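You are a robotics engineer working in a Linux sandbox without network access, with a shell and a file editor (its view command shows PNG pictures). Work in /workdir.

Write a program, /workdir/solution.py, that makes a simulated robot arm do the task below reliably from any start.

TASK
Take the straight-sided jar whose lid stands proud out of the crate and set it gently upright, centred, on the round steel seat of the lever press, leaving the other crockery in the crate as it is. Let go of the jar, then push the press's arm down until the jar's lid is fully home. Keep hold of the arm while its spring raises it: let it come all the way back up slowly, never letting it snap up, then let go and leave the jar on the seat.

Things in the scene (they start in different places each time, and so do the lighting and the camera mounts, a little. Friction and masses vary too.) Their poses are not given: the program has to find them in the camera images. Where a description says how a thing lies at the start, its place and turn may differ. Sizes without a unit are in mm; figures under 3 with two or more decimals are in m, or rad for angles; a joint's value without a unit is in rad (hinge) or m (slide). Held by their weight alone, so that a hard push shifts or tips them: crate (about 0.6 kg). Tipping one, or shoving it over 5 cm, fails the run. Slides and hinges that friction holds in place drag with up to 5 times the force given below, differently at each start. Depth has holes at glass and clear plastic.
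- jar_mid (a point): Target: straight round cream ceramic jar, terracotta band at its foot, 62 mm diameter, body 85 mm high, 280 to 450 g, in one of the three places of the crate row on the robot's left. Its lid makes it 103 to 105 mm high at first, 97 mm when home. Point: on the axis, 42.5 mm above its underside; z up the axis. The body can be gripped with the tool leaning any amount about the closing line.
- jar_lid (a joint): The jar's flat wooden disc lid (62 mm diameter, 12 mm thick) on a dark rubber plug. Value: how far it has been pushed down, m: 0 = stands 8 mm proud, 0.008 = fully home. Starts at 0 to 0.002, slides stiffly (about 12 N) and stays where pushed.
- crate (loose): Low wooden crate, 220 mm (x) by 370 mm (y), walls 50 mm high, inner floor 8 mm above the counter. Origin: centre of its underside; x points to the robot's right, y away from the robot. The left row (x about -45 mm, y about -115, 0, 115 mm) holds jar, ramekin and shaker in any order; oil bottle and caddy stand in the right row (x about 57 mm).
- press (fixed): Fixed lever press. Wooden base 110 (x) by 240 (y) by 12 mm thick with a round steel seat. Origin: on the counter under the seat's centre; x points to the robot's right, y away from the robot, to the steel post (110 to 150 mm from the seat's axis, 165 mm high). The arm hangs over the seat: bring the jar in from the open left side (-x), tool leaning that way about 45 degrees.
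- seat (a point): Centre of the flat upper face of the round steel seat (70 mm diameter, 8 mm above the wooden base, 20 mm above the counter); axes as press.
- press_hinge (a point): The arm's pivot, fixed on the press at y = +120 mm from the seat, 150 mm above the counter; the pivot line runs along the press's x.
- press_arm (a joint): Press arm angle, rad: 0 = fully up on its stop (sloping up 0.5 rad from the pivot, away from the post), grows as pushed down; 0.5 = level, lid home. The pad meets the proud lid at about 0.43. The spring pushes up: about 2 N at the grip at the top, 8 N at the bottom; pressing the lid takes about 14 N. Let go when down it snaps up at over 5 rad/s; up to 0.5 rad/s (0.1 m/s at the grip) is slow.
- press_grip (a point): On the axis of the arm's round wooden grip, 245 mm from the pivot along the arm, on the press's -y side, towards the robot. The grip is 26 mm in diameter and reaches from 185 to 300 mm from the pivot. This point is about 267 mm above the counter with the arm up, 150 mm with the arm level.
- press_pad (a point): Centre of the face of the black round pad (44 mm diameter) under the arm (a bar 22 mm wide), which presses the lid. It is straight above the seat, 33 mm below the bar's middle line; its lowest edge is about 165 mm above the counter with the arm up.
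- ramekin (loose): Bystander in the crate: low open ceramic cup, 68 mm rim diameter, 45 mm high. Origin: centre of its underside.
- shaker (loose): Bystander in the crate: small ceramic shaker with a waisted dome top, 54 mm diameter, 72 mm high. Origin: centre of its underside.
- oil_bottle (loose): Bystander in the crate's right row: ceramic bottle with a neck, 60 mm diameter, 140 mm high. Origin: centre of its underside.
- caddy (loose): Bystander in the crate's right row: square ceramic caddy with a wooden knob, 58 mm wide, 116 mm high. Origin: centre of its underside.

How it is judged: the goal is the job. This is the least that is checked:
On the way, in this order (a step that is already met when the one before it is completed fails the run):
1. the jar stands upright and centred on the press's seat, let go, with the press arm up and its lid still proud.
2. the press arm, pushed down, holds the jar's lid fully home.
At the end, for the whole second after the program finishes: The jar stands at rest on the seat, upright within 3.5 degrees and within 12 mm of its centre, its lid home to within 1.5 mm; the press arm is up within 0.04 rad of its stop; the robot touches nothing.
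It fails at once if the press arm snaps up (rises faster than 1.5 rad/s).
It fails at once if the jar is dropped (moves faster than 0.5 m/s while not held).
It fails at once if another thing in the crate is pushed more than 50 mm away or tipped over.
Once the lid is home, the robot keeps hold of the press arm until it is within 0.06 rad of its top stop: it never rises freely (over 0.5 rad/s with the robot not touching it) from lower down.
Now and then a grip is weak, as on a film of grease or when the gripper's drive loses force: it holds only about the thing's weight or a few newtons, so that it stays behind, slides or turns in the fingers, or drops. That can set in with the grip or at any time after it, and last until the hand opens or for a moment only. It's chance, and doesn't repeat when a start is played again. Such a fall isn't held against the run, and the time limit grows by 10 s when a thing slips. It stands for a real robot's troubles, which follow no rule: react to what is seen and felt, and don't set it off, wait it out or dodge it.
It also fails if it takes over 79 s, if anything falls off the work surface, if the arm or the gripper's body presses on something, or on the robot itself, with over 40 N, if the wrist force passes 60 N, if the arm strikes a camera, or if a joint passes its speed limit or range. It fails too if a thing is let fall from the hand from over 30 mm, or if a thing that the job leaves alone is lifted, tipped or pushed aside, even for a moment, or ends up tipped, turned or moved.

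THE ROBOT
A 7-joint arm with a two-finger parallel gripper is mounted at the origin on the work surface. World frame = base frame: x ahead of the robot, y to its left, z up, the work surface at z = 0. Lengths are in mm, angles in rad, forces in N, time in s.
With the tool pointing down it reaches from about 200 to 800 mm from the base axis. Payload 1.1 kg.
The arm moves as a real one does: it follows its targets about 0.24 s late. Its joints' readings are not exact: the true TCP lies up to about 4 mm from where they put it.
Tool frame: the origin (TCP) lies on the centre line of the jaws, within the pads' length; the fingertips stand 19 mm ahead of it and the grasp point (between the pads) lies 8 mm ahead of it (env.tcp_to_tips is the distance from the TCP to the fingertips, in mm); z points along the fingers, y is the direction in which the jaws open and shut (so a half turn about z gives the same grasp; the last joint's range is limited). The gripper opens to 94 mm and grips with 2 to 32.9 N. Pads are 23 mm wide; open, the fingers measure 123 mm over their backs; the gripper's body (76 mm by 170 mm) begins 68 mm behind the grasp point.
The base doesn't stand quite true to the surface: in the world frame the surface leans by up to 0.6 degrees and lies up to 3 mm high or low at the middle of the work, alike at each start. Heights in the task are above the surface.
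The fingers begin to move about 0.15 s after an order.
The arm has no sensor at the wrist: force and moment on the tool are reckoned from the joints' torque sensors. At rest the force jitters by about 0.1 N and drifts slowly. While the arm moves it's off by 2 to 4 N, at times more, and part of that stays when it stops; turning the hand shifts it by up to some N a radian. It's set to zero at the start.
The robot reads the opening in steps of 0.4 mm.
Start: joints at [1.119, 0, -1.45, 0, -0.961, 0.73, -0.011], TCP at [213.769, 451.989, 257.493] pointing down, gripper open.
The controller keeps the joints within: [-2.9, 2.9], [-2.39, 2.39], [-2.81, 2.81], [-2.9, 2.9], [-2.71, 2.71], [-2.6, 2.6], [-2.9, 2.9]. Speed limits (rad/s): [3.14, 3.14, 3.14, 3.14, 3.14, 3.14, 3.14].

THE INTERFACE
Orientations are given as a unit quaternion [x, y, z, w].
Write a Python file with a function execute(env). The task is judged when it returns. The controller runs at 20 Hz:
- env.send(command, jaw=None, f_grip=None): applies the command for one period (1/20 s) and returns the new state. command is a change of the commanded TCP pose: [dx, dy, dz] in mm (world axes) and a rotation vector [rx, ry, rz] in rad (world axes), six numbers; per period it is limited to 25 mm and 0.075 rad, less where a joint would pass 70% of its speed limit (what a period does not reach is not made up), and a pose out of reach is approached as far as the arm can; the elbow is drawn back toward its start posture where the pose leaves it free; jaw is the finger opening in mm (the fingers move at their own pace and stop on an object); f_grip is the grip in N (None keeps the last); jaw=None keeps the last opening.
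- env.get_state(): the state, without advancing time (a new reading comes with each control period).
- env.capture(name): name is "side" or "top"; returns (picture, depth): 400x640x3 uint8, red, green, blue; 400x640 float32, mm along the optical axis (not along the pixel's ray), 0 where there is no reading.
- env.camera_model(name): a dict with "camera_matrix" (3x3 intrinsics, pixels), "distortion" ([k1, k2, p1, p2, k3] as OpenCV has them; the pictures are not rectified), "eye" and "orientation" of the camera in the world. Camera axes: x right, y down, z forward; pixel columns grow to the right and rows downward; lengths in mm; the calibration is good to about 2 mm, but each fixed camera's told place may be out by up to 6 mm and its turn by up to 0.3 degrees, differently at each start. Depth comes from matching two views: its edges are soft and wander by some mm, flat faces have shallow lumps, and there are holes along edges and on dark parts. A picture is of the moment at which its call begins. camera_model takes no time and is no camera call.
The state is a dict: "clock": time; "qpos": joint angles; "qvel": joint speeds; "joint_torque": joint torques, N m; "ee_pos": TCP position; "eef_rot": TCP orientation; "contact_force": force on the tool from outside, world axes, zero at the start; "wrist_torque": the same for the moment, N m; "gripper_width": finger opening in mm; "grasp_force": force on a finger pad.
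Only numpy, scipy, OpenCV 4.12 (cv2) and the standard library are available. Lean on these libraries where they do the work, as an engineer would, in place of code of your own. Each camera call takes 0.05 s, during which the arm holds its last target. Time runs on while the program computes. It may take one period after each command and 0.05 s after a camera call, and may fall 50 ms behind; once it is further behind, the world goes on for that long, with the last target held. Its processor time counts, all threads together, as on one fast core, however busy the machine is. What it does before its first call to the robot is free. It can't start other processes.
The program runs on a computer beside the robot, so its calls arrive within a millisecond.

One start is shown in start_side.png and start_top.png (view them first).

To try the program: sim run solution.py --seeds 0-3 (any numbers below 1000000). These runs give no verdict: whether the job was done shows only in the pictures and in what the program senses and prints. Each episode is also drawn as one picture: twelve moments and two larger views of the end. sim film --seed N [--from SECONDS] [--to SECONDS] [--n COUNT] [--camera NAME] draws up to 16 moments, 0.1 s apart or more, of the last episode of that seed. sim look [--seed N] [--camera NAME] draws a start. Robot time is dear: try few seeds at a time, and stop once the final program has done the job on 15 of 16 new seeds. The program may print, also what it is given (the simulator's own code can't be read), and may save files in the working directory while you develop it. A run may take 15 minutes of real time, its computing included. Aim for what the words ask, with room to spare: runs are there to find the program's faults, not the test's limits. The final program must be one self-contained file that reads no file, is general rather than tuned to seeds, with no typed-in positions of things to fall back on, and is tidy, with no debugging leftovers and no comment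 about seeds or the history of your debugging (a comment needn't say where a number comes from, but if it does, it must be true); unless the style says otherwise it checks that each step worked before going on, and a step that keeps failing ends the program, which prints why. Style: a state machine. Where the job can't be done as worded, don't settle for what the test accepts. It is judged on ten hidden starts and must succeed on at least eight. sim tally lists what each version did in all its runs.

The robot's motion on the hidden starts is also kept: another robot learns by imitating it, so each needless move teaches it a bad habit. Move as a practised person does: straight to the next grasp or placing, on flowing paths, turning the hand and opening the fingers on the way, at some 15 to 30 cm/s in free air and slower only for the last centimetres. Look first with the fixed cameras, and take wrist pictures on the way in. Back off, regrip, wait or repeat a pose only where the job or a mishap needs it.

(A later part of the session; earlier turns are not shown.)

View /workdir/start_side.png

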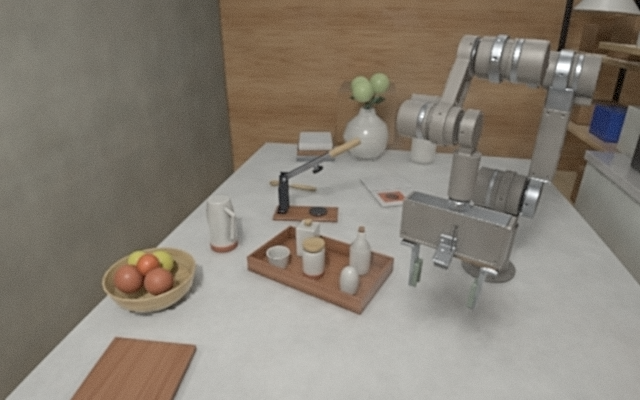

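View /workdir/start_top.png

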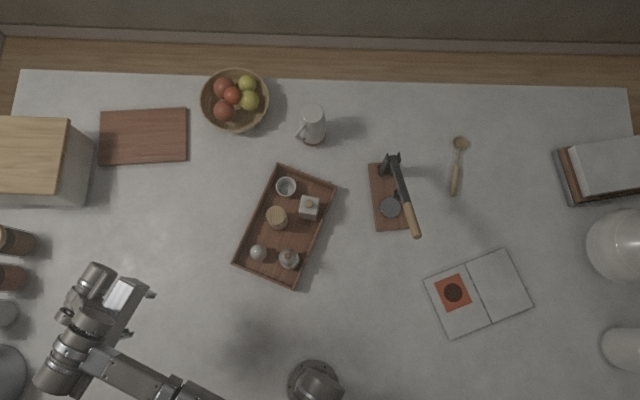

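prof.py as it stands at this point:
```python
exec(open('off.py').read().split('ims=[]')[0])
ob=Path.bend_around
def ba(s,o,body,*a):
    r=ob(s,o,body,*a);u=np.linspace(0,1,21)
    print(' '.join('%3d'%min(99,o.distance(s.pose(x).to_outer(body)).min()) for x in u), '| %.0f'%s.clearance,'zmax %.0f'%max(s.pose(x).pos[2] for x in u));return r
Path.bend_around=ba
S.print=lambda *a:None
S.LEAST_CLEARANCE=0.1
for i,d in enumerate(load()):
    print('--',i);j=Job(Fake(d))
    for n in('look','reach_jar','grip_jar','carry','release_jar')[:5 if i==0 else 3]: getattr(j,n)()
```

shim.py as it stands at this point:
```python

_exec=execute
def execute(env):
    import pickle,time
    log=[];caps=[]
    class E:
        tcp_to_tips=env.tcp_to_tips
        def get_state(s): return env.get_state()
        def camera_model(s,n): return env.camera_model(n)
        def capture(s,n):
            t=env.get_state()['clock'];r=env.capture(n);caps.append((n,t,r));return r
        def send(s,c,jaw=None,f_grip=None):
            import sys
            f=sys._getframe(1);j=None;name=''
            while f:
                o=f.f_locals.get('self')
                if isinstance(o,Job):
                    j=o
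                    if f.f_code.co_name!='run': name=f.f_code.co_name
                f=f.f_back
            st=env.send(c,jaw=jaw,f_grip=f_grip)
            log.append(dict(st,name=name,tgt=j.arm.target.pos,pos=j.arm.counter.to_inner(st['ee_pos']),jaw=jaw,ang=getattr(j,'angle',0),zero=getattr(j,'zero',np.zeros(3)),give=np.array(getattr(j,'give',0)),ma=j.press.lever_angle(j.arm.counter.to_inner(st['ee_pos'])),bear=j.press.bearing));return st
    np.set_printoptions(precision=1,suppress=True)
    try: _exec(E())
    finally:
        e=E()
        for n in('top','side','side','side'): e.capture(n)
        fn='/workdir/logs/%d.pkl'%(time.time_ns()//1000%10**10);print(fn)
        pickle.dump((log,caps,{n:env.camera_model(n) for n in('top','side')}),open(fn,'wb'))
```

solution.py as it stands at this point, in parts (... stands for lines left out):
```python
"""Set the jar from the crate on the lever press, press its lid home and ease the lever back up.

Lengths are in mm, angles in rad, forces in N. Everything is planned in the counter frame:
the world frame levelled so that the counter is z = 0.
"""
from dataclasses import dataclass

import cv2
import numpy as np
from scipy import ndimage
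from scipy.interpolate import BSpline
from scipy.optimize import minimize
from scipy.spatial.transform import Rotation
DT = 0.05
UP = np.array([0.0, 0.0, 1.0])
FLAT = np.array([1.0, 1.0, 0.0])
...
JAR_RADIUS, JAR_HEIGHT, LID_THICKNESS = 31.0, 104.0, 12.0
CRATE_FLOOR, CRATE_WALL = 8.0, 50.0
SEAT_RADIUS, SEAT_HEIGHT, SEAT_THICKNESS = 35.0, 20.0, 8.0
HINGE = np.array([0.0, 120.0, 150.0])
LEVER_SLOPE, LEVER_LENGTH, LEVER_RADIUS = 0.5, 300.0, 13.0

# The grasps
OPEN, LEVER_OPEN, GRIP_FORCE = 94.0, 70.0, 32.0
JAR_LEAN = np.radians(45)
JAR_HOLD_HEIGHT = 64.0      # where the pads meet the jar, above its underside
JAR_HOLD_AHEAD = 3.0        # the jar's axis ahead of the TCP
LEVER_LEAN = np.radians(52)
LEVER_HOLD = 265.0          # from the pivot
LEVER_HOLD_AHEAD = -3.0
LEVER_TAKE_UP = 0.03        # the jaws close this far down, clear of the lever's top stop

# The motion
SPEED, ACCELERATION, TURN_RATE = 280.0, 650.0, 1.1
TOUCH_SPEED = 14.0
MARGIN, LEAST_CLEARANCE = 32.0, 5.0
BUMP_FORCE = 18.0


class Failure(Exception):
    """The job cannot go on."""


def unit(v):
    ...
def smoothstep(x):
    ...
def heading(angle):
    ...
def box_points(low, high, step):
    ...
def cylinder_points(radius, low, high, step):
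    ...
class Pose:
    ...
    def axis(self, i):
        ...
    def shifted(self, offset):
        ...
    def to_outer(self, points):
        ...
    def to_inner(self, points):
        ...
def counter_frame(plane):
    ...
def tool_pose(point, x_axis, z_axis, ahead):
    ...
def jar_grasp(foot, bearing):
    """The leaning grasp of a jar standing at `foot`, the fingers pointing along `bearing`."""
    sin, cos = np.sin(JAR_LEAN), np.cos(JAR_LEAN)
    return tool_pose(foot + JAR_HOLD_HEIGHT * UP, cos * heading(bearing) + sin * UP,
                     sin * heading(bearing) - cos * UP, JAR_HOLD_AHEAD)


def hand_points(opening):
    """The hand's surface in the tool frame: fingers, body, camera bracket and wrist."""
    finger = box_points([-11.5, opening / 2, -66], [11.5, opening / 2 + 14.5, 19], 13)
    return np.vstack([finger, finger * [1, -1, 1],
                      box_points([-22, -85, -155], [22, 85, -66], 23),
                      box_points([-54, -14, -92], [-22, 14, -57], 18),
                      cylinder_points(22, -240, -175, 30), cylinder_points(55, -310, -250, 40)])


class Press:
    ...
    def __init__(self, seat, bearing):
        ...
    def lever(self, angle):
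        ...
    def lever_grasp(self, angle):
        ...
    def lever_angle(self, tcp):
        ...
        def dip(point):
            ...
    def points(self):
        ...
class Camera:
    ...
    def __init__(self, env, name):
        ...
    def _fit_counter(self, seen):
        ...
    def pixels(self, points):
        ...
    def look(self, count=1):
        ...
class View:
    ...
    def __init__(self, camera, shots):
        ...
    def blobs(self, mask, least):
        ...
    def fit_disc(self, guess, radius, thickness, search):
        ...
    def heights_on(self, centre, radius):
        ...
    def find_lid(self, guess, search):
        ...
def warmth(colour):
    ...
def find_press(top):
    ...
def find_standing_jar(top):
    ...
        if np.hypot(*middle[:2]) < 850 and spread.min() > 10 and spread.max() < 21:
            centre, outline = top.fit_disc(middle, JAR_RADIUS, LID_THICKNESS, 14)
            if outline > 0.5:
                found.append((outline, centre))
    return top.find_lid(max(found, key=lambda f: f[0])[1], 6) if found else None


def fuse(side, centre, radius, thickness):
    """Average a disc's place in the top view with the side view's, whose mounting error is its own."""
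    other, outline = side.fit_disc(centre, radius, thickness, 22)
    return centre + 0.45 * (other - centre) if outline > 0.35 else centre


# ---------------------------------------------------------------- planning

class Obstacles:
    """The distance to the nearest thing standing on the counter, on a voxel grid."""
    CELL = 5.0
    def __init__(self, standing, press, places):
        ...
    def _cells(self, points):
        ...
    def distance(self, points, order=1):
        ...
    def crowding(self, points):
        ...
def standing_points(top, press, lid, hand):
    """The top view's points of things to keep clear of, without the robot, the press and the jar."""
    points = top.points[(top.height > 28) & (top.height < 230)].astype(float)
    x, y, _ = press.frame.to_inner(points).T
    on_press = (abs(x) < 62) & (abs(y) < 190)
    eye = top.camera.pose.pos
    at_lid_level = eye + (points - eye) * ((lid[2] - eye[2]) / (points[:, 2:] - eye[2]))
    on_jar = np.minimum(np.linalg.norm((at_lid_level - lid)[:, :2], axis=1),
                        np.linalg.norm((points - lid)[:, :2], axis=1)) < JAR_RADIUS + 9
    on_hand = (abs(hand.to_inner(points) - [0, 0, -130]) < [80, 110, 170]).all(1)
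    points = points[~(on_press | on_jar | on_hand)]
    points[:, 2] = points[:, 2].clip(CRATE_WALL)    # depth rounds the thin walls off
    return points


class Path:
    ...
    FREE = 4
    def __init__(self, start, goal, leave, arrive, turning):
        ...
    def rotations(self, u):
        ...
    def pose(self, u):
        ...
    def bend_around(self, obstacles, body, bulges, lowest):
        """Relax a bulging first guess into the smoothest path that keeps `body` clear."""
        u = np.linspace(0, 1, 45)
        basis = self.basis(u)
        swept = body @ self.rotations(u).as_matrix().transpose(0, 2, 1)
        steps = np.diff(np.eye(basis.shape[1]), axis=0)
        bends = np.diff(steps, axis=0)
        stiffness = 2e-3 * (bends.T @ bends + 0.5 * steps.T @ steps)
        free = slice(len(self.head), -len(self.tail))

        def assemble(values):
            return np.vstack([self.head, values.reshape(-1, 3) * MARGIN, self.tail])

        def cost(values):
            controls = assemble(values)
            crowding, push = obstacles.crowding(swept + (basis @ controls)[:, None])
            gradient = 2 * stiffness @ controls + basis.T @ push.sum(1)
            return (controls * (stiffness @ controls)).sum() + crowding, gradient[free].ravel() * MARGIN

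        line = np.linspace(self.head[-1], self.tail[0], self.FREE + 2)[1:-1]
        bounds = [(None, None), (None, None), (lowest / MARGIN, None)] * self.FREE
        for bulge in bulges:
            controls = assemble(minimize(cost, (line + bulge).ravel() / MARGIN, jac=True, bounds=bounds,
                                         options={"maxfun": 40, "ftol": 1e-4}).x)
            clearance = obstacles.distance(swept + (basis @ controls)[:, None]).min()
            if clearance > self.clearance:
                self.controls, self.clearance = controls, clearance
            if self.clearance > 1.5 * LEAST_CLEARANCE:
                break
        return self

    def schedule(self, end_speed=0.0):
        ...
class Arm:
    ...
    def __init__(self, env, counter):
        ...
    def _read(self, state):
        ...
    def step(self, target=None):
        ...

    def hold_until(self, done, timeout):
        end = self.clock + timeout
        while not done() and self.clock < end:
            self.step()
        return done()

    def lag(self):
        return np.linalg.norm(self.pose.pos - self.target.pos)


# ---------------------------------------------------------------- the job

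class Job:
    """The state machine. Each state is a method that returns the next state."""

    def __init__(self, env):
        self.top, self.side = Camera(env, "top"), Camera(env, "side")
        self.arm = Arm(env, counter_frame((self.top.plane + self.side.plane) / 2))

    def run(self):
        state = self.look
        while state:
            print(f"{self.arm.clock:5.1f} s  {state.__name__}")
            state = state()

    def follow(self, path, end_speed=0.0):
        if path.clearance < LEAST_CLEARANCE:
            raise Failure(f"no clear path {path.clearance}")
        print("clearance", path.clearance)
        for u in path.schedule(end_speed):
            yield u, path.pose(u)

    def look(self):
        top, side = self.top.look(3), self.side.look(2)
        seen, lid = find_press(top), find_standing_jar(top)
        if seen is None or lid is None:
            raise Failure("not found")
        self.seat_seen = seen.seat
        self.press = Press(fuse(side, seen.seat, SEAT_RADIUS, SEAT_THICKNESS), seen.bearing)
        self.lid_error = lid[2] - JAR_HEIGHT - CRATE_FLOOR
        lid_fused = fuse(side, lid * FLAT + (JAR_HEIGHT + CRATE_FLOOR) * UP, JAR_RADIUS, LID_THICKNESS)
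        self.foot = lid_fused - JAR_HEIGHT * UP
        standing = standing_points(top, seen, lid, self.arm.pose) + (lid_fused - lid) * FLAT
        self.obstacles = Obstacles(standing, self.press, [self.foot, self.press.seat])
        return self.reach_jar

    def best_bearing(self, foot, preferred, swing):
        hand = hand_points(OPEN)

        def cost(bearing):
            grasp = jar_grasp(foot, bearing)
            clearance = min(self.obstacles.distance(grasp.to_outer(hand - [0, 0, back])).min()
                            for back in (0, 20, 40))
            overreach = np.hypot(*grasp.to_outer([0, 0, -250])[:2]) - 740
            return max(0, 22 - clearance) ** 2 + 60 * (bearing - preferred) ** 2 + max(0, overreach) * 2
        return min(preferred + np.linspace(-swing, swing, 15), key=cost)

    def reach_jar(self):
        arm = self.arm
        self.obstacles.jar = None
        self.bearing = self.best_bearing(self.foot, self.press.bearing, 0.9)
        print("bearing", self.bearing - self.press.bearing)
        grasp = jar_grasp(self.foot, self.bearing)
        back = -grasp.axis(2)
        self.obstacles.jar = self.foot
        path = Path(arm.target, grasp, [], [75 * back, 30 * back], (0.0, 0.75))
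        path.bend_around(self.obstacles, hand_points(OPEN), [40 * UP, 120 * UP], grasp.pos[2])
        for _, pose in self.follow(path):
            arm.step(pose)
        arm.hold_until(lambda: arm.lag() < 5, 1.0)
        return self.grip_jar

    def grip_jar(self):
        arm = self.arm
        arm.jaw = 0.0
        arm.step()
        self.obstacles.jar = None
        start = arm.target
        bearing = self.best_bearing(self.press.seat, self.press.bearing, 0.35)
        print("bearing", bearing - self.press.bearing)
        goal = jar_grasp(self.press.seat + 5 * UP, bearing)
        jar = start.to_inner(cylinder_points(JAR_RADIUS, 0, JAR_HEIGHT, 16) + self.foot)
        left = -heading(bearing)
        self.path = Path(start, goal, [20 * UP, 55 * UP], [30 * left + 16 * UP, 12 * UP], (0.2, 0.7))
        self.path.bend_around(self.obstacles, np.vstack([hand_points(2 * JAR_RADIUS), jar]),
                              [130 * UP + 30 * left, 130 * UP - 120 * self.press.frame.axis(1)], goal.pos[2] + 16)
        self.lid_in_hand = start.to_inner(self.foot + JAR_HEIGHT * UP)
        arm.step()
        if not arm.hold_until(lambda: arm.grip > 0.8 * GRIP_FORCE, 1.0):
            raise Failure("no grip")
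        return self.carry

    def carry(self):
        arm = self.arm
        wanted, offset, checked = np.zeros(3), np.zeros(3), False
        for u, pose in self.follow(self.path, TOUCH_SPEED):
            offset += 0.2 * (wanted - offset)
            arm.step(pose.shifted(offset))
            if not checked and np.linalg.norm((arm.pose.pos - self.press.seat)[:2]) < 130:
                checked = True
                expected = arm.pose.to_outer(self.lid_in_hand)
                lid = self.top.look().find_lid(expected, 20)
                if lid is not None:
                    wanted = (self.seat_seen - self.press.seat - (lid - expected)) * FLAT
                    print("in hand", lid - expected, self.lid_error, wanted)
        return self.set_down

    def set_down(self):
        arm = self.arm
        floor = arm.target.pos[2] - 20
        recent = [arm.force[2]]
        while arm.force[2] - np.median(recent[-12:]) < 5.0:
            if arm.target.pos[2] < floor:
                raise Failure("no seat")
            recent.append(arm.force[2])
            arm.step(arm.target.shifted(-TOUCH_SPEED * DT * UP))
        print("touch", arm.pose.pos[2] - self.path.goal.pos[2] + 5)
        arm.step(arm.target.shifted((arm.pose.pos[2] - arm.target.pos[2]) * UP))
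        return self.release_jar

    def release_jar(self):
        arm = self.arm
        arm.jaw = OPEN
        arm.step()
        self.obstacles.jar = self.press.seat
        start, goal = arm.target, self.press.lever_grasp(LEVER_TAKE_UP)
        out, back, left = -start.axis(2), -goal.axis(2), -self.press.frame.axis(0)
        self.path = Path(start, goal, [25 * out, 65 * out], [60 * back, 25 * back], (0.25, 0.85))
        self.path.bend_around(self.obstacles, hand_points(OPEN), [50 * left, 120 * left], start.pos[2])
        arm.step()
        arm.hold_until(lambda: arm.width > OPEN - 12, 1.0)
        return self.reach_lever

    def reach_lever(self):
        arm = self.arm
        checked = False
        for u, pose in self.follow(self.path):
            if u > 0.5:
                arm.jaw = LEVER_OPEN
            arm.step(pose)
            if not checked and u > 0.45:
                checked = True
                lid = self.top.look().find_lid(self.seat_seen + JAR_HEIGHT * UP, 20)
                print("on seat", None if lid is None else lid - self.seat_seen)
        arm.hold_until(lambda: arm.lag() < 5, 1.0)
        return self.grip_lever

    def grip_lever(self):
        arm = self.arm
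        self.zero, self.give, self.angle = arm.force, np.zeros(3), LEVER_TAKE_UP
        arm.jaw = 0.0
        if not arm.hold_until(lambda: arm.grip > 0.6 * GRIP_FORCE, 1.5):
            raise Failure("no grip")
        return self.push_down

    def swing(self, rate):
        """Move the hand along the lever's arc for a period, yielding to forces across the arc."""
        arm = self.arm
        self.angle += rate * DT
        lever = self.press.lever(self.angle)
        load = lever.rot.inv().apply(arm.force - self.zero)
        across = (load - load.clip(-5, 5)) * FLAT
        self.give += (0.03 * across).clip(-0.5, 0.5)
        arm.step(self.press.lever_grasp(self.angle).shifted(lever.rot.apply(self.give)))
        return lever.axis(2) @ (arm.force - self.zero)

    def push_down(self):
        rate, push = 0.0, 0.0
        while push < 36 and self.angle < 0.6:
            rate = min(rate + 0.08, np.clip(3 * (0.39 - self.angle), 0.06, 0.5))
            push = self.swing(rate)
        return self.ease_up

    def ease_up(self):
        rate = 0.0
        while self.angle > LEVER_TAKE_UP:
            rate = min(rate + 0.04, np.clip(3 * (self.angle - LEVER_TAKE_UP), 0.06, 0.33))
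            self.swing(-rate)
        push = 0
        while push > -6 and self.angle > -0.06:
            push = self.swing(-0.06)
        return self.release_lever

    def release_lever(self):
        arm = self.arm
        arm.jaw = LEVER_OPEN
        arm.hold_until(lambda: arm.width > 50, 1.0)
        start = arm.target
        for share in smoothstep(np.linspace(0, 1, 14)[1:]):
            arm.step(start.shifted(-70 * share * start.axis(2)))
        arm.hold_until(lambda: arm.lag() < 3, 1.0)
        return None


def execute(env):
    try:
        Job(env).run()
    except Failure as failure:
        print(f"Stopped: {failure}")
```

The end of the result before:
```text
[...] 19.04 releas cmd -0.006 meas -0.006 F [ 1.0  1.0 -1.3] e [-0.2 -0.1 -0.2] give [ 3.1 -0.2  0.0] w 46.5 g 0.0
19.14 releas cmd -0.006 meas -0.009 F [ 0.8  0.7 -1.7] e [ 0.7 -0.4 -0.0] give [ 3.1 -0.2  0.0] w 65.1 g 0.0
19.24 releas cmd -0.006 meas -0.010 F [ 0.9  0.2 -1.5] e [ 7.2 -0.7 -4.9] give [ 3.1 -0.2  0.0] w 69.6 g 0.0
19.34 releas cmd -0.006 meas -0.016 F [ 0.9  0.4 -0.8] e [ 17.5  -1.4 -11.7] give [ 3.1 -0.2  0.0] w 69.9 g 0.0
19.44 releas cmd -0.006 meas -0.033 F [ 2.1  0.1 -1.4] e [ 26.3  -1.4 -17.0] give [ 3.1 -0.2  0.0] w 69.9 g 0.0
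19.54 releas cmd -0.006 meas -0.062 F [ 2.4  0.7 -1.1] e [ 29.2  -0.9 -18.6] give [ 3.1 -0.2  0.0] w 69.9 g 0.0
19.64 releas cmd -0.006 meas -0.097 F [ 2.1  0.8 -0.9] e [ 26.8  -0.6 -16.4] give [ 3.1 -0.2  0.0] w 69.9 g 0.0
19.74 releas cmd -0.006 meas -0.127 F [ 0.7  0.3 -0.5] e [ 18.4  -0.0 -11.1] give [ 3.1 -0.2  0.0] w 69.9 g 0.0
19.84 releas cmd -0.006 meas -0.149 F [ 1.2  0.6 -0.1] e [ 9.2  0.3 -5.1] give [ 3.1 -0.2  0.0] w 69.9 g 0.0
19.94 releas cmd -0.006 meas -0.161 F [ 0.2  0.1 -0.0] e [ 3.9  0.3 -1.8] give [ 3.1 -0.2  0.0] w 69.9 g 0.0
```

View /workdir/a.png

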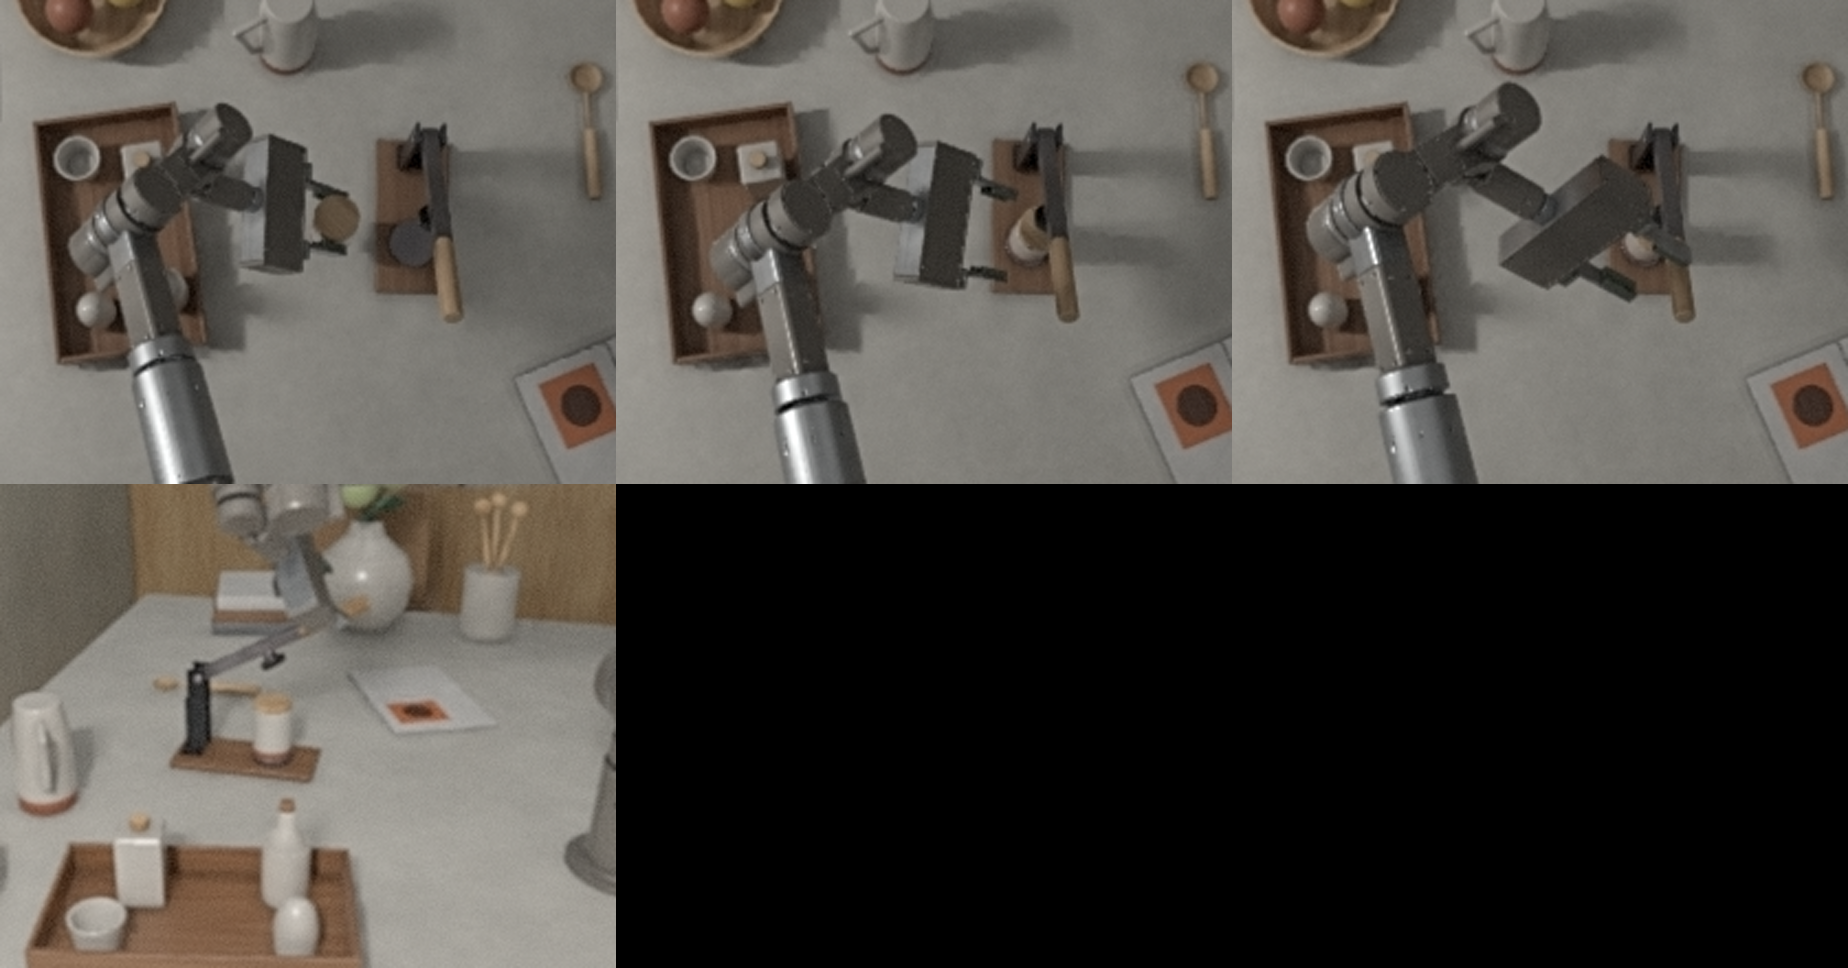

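```bash
cd /workdir; cat > ed.py <<'E'
s=open('solution.py').read()
def rep(a,b):
    global s
    assert s.count(a)==1,a
    s=s.replace(a,b)
rep("u = np.linspace(0, 1, 45)","u = np.linspace(0, 1, 80)")
rep("stiffness = 2e-3 *","stiffness = 5e-4 *")
rep("if self.clearance > 1.5 * LEAST_CLEARANCE:","if self.clearance > 2 * LEAST_CLEARANCE:")
rep('"maxfun": 40, "ftol": 1e-4','"maxfun": 60, "ftol": 1e-4')
rep("points = top.points[(top.height > 28) & (top.height < 230)].astype(float)","robot = ndimage.maximum_filter(top.height > 230, 9)\n    points = top.points[(top.height > 28) & ~robot].astype(float)")
rep('''def fuse(side, centre, radius, thickness):
    """Average a disc's place in the top view with the side view's, whose mounting error is its own."""
    other, outline = side.fit_disc(centre, radius, thickness, 22)
    return centre + 0.45 * (other - centre) if outline > 0.35 else centre
''','''def side_shift(side, centre, radius, thickness):
    """How far from `centre` the side view puts a disc; each camera has its own mounting error."""
    other, outline = side.fit_disc(centre, radius, thickness, 22)
    return other - centre if outline > 0.35 else np.zeros(3)
''')
rep("BUMP_FORCE = 18.0","BUMP_FORCE, TOUCH_FORCE, MOST_PUSH = 16.0, 5.0, 38.0\nSIDE_SHARE = 0.45           # the side camera's weight against the top camera's\nTRIES, LATEST_TRY = 4, 70.0")
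rep('''def hand_points(opening):''','''def jar_points():
    """The jar's surface about the centre of its underside."""
    return np.vstack([cylinder_points(JAR_RADIUS, 0, JAR_HEIGHT, 14), cylinder_points(16, 0, 0, 14)])


def hand_points(opening):''')
s=s[:s.index("class Job:")]+'''class Job:
    """The state machine. Each state is a method that returns the next state."""

    def __init__(self, env):
        self.top, self.side = Camera(env, "top"), Camera(env, "side")
        self.arm = Arm(env, counter_frame((self.top.plane + self.side.plane) / 2))
        self.home = self.arm.pose
        self.mishaps = Counter()
        self.standing = np.empty((0, 3))

    def run(self):
        state = self.find_the_press
        while state:
            state = state()

    def retry(self, why, state):
        """Go to `state` after a mishap, unless it keeps happening."""
        self.mishaps[why] += 1
        print(f"{self.arm.clock:.1f} s: {why}")
        if self.mishaps[why] >= TRIES or self.arm.clock > LATEST_TRY:
            raise Failure(f"{why}, and there are no tries left")
        return state

    def travel(self, path, end_speed=0.0):
        """Yield the parameter and pose to command now, keeping time when pictures are taken."""
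        if path.clearance < LEAST_CLEARANCE:
            raise Failure(f"there is no clear path (the best leaves {path.clearance:.0f} mm)")
        schedule, begun, index = path.schedule(end_speed), self.arm.clock, -1
        while index < len(schedule) - 1:
            index = min(round((self.arm.clock - begun) / DT), index + 2, len(schedule) - 1)
            yield schedule[index], path.pose(schedule[index])

    def slide(self, offset, speed=150.0):
        """A short straight move."""
        start = self.arm.target
        periods = int(1.5 * np.linalg.norm(offset) / speed / DT) + 3
        for share in smoothstep(np.arange(1, periods + 1) / periods):
            self.arm.step(start.shifted(share * offset))

    def choose_bearing(self, foot, swing):
        """The direction to hold the jar from: near the press's x axis, with room for the hand."""
        hand = hand_points(OPEN)

        def cost(turn):
            grasp = jar_grasp(foot, self.press.bearing + turn)
            room = min(self.obstacles.distance(grasp.to_outer(hand - [0, 0, back])).min()
                       for back in (0, 20, 40))
            overreach = np.hypot(*grasp.to_outer([0, 0, -250])[:2]) - 740
            return max(0, 20 - room) ** 2 + 60 * turn ** 2 + 2 * max(0, overreach)
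        return self.press.bearing + min(np.linspace(-swing, swing, 15), key=cost)

    # -- looking

    def find_the_press(self):
        self.views = top, side = self.top.look(3), self.side.look(2)
        self.press_from_top = find_press(top)
        if self.press_from_top is None:
            return self.retry("the press is not to be seen", self.find_the_press)
        seat = self.press_from_top.seat
        shift = side_shift(side, seat, SEAT_RADIUS, SEAT_THICKNESS)
        self.seat_from_side = seat + shift
        self.press = Press(seat + SIDE_SHARE * shift, self.press_from_top.bearing)
        self.trim = np.zeros(3)
        return self.find_the_jar

    def find_the_jar(self):
        top, side = self.views
        lid = find_standing_jar(top)
        if lid is None:
            return self.retry("the jar is not to be seen", self.clear_the_view)
        floor = min((0.0, CRATE_FLOOR), key=lambda h: abs(lid[2] - JAR_HEIGHT - h)) if self.mishaps else CRATE_FLOOR
        self.lid_bias = lid[2] - floor - JAR_HEIGHT
        lid = lid - self.lid_bias * UP
        shift = SIDE_SHARE * side_shift(side, lid, JAR_RADIUS, LID_THICKNESS)
        self.foot = lid + shift - JAR_HEIGHT * UP
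        seen = standing_points(top, self.press_from_top, lid, self.arm.pose) + shift
        earlier = self.standing[np.linalg.norm((self.standing - self.foot)[:, :2], axis=1) > JAR_RADIUS + 9]
        self.standing = np.vstack([earlier, seen])
        self.obstacles = Obstacles(self.standing, self.press, [self.foot, self.press.seat])
        return self.reach_jar

    def clear_the_view(self):
        """Take the arm back to where it started, out of the cameras' way."""
        arm = self.arm
        if np.linalg.norm(arm.target.pos - self.home.pos) > 10:
            path = Path(arm.target, self.home, [], [], (0.1, 1.0))
            path.bend_around(self.obstacles, hand_points(OPEN), [50 * UP], arm.target.pos[2])
            for _, pose in self.travel(path):
                arm.step(pose)
        return self.look_again

    def look_again(self):
        self.arm.settle()
        self.views = self.top.look(3), self.side.look(2)
        return self.find_the_jar

    # -- the jar

    def reach_jar(self):
        arm = self.arm
        self.obstacles.jar = None
        grasp = jar_grasp(self.foot, self.choose_bearing(self.foot, 0.9))
        self.obstacles.jar = self.foot
        back = -grasp.axis(2)
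        path = Path(arm.target, grasp, [], [75 * back, 30 * back], (0.0, 0.75))
        path.bend_around(self.obstacles, hand_points(OPEN), [40 * UP, 120 * UP], grasp.pos[2])
        arm.jaw, rest = OPEN, arm.force
        for _, pose in self.travel(path):
            arm.step(pose)
            if np.linalg.norm(arm.force - rest) > BUMP_FORCE:
                return self.retry("the hand met something on its way to the jar", self.back_off)
        if not arm.settle():
            return self.retry("the hand did not reach the jar", self.back_off)
        return self.grip_jar

    def plan_carry(self):
        start = self.arm.target
        self.obstacles.jar = None
        bearing = self.choose_bearing(self.press.seat, 0.35)
        goal, left = jar_grasp(self.press.seat + 5 * UP, bearing), -heading(bearing)
        body = np.vstack([hand_points(2 * JAR_RADIUS), start.to_inner(jar_points() + self.foot)])
        if np.linalg.norm((self.foot - self.press.seat)[:2]) < 90:
            path = Path(start, goal, [12 * UP], [6 * UP], (0.2, 0.8))
            return path.bend_around(self.obstacles, body, [np.zeros(3)], goal.pos[2] + 6)
        path = Path(start, goal, [25 * UP, 65 * UP], [30 * left + 16 * UP, 12 * UP], (0.25, 0.7))
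        bulges = [130 * UP + 30 * left, 130 * UP - 120 * self.press.frame.axis(1)]
        return path.bend_around(self.obstacles, body, bulges, goal.pos[2] + 16)

    def holds_jar(self):
        return abs(self.arm.width - 2 * JAR_RADIUS) < 8

    def grip_jar(self):
        arm = self.arm
        arm.jaw = 0.0
        arm.step()
        self.path = self.plan_carry()
        self.lid_in_hand = arm.target.to_inner(self.foot + JAR_HEIGHT * UP)
        firm = arm.hold_until(lambda: arm.grip > FIRM_GRIP, 0.8)
        if not self.holds_jar():
            return self.retry("the jaws missed the jar", self.back_off)
        return self.carry if firm else self.retry("the grip on the jar is weak", self.regrip_jar)

    def regrip_jar(self):
        self.arm.jaw = OPEN
        self.arm.hold_until(lambda: self.arm.width > OPEN - 12, 1.0)
        return self.grip_jar

    def carry(self):
        """Carry the jar to just above the seat, watching how it sits in the hand."""
        arm, start = self.arm, self.path.start
        offset, sunk, next_look, rest = np.zeros(3), 0.0, 0.0, arm.force
        for _, pose in self.travel(self.path, TOUCH_SPEED):
            offset += 0.2 * (self.trim + sunk * UP - offset)
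            arm.step(pose.shifted(offset))
            if not self.holds_jar():
                return self.retry("the jar slipped out of the hand", self.back_off)
            if np.linalg.norm(arm.force - rest) > BUMP_FORCE:
                return self.retry("the jar met something on its way", self.put_down)
            moved = arm.pose.pos - start.pos
            to_go = np.linalg.norm((arm.pose.pos - self.press.seat)[:2])
            if np.linalg.norm(moved) > 15 and to_go > 75 and arm.clock >= next_look:
                next_look = arm.clock + 0.35
                expected = arm.pose.to_outer(self.lid_in_hand) + self.lid_bias * UP
                lid = self.top.look().find_lid(expected - sunk * UP, 20)
                DBG("in hand", to_go, None if lid is None else lid - expected)
                if lid is not None:
                    sunk = expected[2] - lid[2] if expected[2] - lid[2] > 5 else 0.0
                    if to_go < 250:
                        self.trim = (self.press_from_top.seat - self.press.seat + expected - lid) * FLAT
            if np.linalg.norm(moved[:2]) < 20 and to_go > 75 and (arm.grip < FIRM_GRIP or sunk > 8):
                return self.retry("the jar is slipping", self.put_back)
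        self.aim = self.path.goal.pos + self.trim
        return self.set_down

    def lower_until_touch(self, depth, speed=TOUCH_SPEED):
        """Lower the jar until something bears it; True if that happened within `depth`."""
        arm = self.arm
        lowest, recent = arm.target.pos[2] - depth, [arm.force[2]]
        while arm.force[2] - np.median(recent[-12:]) < TOUCH_FORCE:
            if arm.target.pos[2] < lowest or not self.holds_jar():
                return False
            recent.append(arm.force[2])
            arm.step(arm.target.shifted(-speed * DT * UP))
        arm.step(arm.target.shifted((arm.pose.pos[2] - arm.target.pos[2]) * UP))
        return True

    def put_back(self):
        """Return a slipping jar to the place it was just lifted from."""
        arm = self.arm
        above = self.path.start.shifted((arm.pose.pos[2] - self.path.start.pos[2]) * UP)
        for _ in range(3):
            arm.step(above)
        self.lower_until_touch(above.pos[2] - self.path.start.pos[2] + 4, 2 * TOUCH_SPEED)
        return self.back_off

    def put_down(self):
        """Ease off what the jar ran into and stand it down there."""
        arm = self.arm
        arm.halt()
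        self.slide(12 * unit(arm.force * FLAT))
        self.lower_until_touch(arm.target.pos[2] - JAR_HOLD_HEIGHT + 8, 2 * TOUCH_SPEED)
        return self.back_off

    def back_off(self):
        """Let go and draw the hand back, so that the cameras can see the jar."""
        arm = self.arm
        arm.jaw = OPEN
        arm.halt()
        arm.hold_until(lambda: arm.width > OPEN - 12, 1.0)
        self.obstacles.jar = None
        self.slide(-110 * arm.target.axis(2), 220)
        return self.look_again

    def set_down(self):
        arm = self.arm
        self.slide_done = self.lower_until_touch(arm.target.pos[2] - self.aim[2] + 15)
        DBG("touch", arm.pose.pos - self.aim + 5 * UP, self.trim, self.slide_done)
        if not self.holds_jar():
            return self.retry("the jar slipped out of the hand", self.back_off)
        return self.release_jar

    def release_jar(self):
        arm = self.arm
        arm.jaw = OPEN
        arm.step()
        self.obstacles.jar = self.press.seat + self.trim
        start, goal = arm.target, self.press.lever_grasp(LEVER_TAKE_UP)
        out, back, left = -start.axis(2), -goal.axis(2), -self.press.frame.axis(0)
        self.path = Path(start, goal, [25 * out, 65 * out], [60 * back, 25 * back], (0.25, 0.85))
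        self.path.bend_around(self.obstacles, hand_points(OPEN), [50 * left, 120 * left], start.pos[2])
        if not arm.hold_until(lambda: arm.width > OPEN - 12, 1.5):
            raise Failure("the jaws do not open")
        return self.reach_lever

    # -- the lever

    def reach_lever(self):
        """Go up to the lever's grip, checking on the way that the jar stands on the seat."""
        arm, rest, checked = self.arm, self.arm.force, False
        for u, pose in self.travel(self.path):
            arm.jaw = OPEN if u < 0.5 else LEVER_OPEN
            arm.step(pose)
            if u > 0.3 and np.linalg.norm(arm.force - rest) > 1.5 * BUMP_FORCE:
                arm.halt()
                raise Failure("the hand met something on its way to the lever")
            if not checked and u > 0.8:
                checked = True
                lid, outline = self.side.look().fit_disc(self.seat_from_side + JAR_HEIGHT * UP, JAR_RADIUS, LID_THICKNESS, 25)
                DBG("on seat", lid - self.seat_from_side, outline)
        arm.settle()
        self.angle, self.give = LEVER_TAKE_UP, np.zeros(3)
        return self.grip_lever

    def holds_lever(self):
        return abs(self.arm.width - 2 * LEVER_RADIUS) < 6 and self.arm.grip > 0.5 * FIRM_GRIP

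    def grip_lever(self):
        arm = self.arm
        self.zero, arm.jaw = arm.force, 0.0
        if not arm.hold_until(self.holds_lever, 1.2):
            return self.retry("there is no firm hold on the lever", self.regrip_lever)
        return self.push_down

    def regrip_lever(self):
        self.open_on_lever()
        self.slide(self.press.lever_grasp(LEVER_TAKE_UP).pos - self.arm.target.pos)
        self.arm.settle()
        self.angle, self.give = LEVER_TAKE_UP, np.zeros(3)
        return self.grip_lever

    def swing(self, rate):
        """Move along the lever's arc for a period, yielding to forces across the arc.

        Returns the lever's angle and the force with which the hand is holding it down.
        """
        arm = self.arm
        self.angle += rate * DT
        lever = self.press.lever(self.angle)
        load = lever.rot.inv().apply(arm.force - self.zero)
        self.give += (0.035 * (load - load.clip(-5, 5)) * FLAT).clip(-0.6, 0.6)
        arm.step(self.press.lever_grasp(self.angle).shifted(lever.rot.apply(self.give)))
        return self.press.lever_angle(arm.pose.pos), lever.axis(2) @ (arm.force - self.zero)

    def push_down(self):
        """Push until the lid, having slid, stops dead."""
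        rate, angles, pushes = 0.0, [], []
        self.bottom = None
        while self.angle < LEVER_SLOPE + 0.15:
            rate = min(rate + 0.04, np.clip(2.5 * (0.46 - self.angle), 0.065, 0.42))
            angle, push = self.swing(rate)
            if not self.holds_lever():
                return self.retry("the hold on the lever gave way", self.ease_up)
            angles.append(max(angles[-1:] + [angle]))
            pushes.append(push)
            spring, sliding = (np.median(np.interp(angle - np.linspace(*back, 7), angles, pushes))
                               for back in ((0.08, 0.11), (0.012, 0.04)))
            bottomed = angle > 0.44 and sliding > spring + 2.5 and push > sliding + 9
            if bottomed or push > MOST_PUSH or np.linalg.norm(self.arm.force) > 50:
                self.bottom = angle
                DBG("bottom", bottomed, angle, spring, sliding, push)
                return self.ease_up
        return self.retry("the lever met no lid", self.ease_up)

    def ease_up(self):
        """Let the spring raise the lever, slowly, until it rests on its stop."""
        rate, push = 0.0, 0.0
        angle = self.press.lever_angle(self.arm.pose.pos)
        while (push > -4 or angle > 0.2) and self.angle > -0.09:
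            rate = min(max(rate + 0.025, 0.1), np.clip(2.5 * (self.angle - LEVER_TAKE_UP), 0.07, 0.32))
            angle, push = self.swing(-rate)
        DBG("top", angle, push, self.bottom and self.bottom - angle)
        if self.bottom is None:
            return self.regrip_lever
        if self.bottom - angle < LEVER_SLOPE - 0.03:
            return self.retry("the lever stopped short of level", self.regrip_lever)
        return self.release_lever

    def open_on_lever(self):
        self.arm.jaw = LEVER_OPEN
        if not self.arm.hold_until(lambda: self.arm.width > 50, 1.5):
            raise Failure("the jaws do not open")

    def release_lever(self):
        self.open_on_lever()
        self.slide(-65 * self.arm.target.axis(2))
        self.arm.settle()
        print(f"{self.arm.clock:.1f} s: done")
        return None


def DBG(*a):
    print(*[round(float(x), 3) if isinstance(x, float) else x for x in a])


def execute(env):
    try:
        Job(env).run()
    except Failure as failure:
        print(f"Stopped: {failure}")
'''
rep('''    def lag(self):
        return np.linalg.norm(self.pose.pos - self.target.pos)
''','''    def settle(self):
        """Wait for the arm to catch up with its target; False if it does not."""
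        return self.hold_until(lambda: np.linalg.norm(self.pose.pos - self.target.pos) < 5, 1.0)

    def halt(self):
        """Draw the target back to where the hand is."""
        here = self.pose
        for _ in range(4):
            self.step(here)
''')
rep("from dataclasses","from collections import Counter\nfrom dataclasses")
rep("OPEN, LEVER_OPEN, GRIP_FORCE = 94.0, 70.0, 32.0","OPEN, LEVER_OPEN = 94.0, 70.0\nGRIP_FORCE, FIRM_GRIP = 32.0, 20.0")
open('solution.py','w').write(s)
E
python3 ed.py
sed -i "s/'look','reach_jar'/'find_the_press','find_the_jar','reach_jar'/; s/\[:5 if i==0 else 3\]/[:6 if i==0 else 4]/" prof.py off.py; python3 prof.py
sed -i "s/            st=env.send(c,jaw=jaw,f_grip=f_grip)/            jaw,f_grip=FAULT(name,j,jaw,f_grip)\n            st=env.send(c,jaw=jaw,f_grip=f_grip)/; s/^_exec=execute/_exec=execute\ndef FAULT(n,j,w,f): return w,f/" shim.py
cat solution.py shim.py - > devrun.py <<'E'
_f=[0]
def FAULT(n,j,w,f):
    if _f[0]==0 and n=='push_down' and j.angle>.49: _f[0]=1
    if _f[0]==1 and w>0: _f[0]=2
    return w,(2.0 if _f[0]==1 else f)
E
sim run devrun.py --seeds 5
```

```text
-- 0
 99  99  99  99  99  99  99  99  99  97  92  83  63  48  39  33  27  20  16  16  12 | 12 zmax 259
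 22  24  27  30  23  23  23  23  28  26  31  45  72  88  73  43  20  20  25  22  21 | 16 zmax 219
 15  30  45  53  59  63  71  72  71  88  99  99  99  99  89  63  45  36  28  23  23 | 15 zmax 294
-- 1
 99  99  99  99  99  99  99  99  96  84  73  64  54  45  37  29  22  18  16  16  16 | 16 zmax 258
 24  24  24  34  33  30  28  24  24  25  26  28  38  34  24  34  19  21  26  22  21 | 18 zmax 185
-- 2
 99  99  99  99  99  99  99  99  99  92  81  71  60  49  39  30  21  15  12  12  10 | 10 zmax 260
 18  21  26  27  24  21  20  25  26  28  32  52  70  82  80  49  25  21  25  22  22 | 19 zmax 204
-- 3
 99  99  99  99  99  99  99  99  99  90  81  71  61  52  42  33  24  19  16  16  16 | 16 zmax 257
 26  37  39  46  41  33  28  26  31  29  41  64  81  99  73  45  25  24  26  21  22 | 20 zmax 150
-- 4
 99  99  99  99  99  99  99  99  99  99  98  86  75  63  51  39  28  20  16  16  14 | 14 zmax 258
 19  23  26  36  34  26  24  24  24  26  34  49  45  54  70  43  26  21  26  22  22 | 19 zmax 185
-- 5
 99  99  99  99  99  99  99  99  98  89  80  70  61  52  42  33  24  19  16  16  12 | 12 zmax 263
 20  26  28  34  37  30  27  24  29  35  44  40  33  25  26  30  17  21  26  21  22 | 18 zmax 165
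-- 6
 99  99  99  99  99  91  79  70  62  55  50  45  40  35  31  26  20  17  16  16  16 | 16 zmax 255
 19  20  24  38  39  30  25  27  31  31  57  80  99  99  87  55  29  24  26  22  20 | 20 zmax 150
-- 7
 99  99  99  99  99  99  99  99  99  94  85  75  65  55  45  35  25  19  16  16  11 | 11 zmax 261
 22  22  25  34  27  20  20  28  27  29  53  73  99  99  99  65  31  20  26  23  21 | 18 zmax 206
-- 8
 99  99  99  99  99  99  99  99  99  97  88  79  68  56  44  31  20  18  16  16  15 | 15 zmax 256
 22  29  32  34  36  28  24  22  24  33  34  44  60  83  66  42  23  23  26  22  20 | 21 zmax 169
-- 9
 99  99  99  99  99  99  99  99  99  99  99  86  72  59  47  35  25  19  16  16  16 | 16 zmax 260
 23  23  25  32  32  29  25  23  22  24  23  34  39  58  70  42  22  22  26  22  20 | 21 zmax 174
-- 10
 99  99  99  99  99  99  99  87  74  63  55  48  41  35  30  25  20  17  15  16  14 | 14 zmax 257
 22  26  28  32  31  21  20  21  29  37  61  76  89  99  99  61  28  21  25  22  22 | 19 zmax 206
-- 11
 99  99  99  99  99  99  99  99  99  99  99  91  74  57  44  33  24  19  16  16  16 | 16 zmax 258
 25  30  32  43  44  36  28  25  26  23  27  29  32  47  51  37  24  23  26  23  20 | 20 zmax 159
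seed 5: ran (26.17 s, 0.27 s of it while the program computed)
  peaks (forces smoothed over 0.04 s; joint_speed as a share of its limit): {'wrist_N': 25.02, 'joint_speed': 0.29}
  printed:
    in hand 425.252 [ 1.3  2.2 -1.2]
    in hand 417.33 [ 1.4  2.2 -1.8]
    in hand 364.081 [ 2.3  2.1 -1.3]
    in hand 273.323 [ 1.5  0.  -2.1]
    in hand 181.627 [-1.7  0.9 -1.4]
    in hand 90.936 [ 0.6  0.6 -2.3]
    touch [ 0.9 -0.5  1.1] [-2.8  2.1  0. ] True
    on seat [ -5.  24. 104.] 0.434
    12.9 s: the hold on the lever gave way
    top -0.007 -4.023 None
    bottom True 0.489 3.216 9.877 19.279
    top -0.009 -5.587 0.498
    24.6 s: done
    /workdir/logs/2531591447.pkl
seed 5 drawn, picture: /workdir/pics/film_15_5.png
1 run
```

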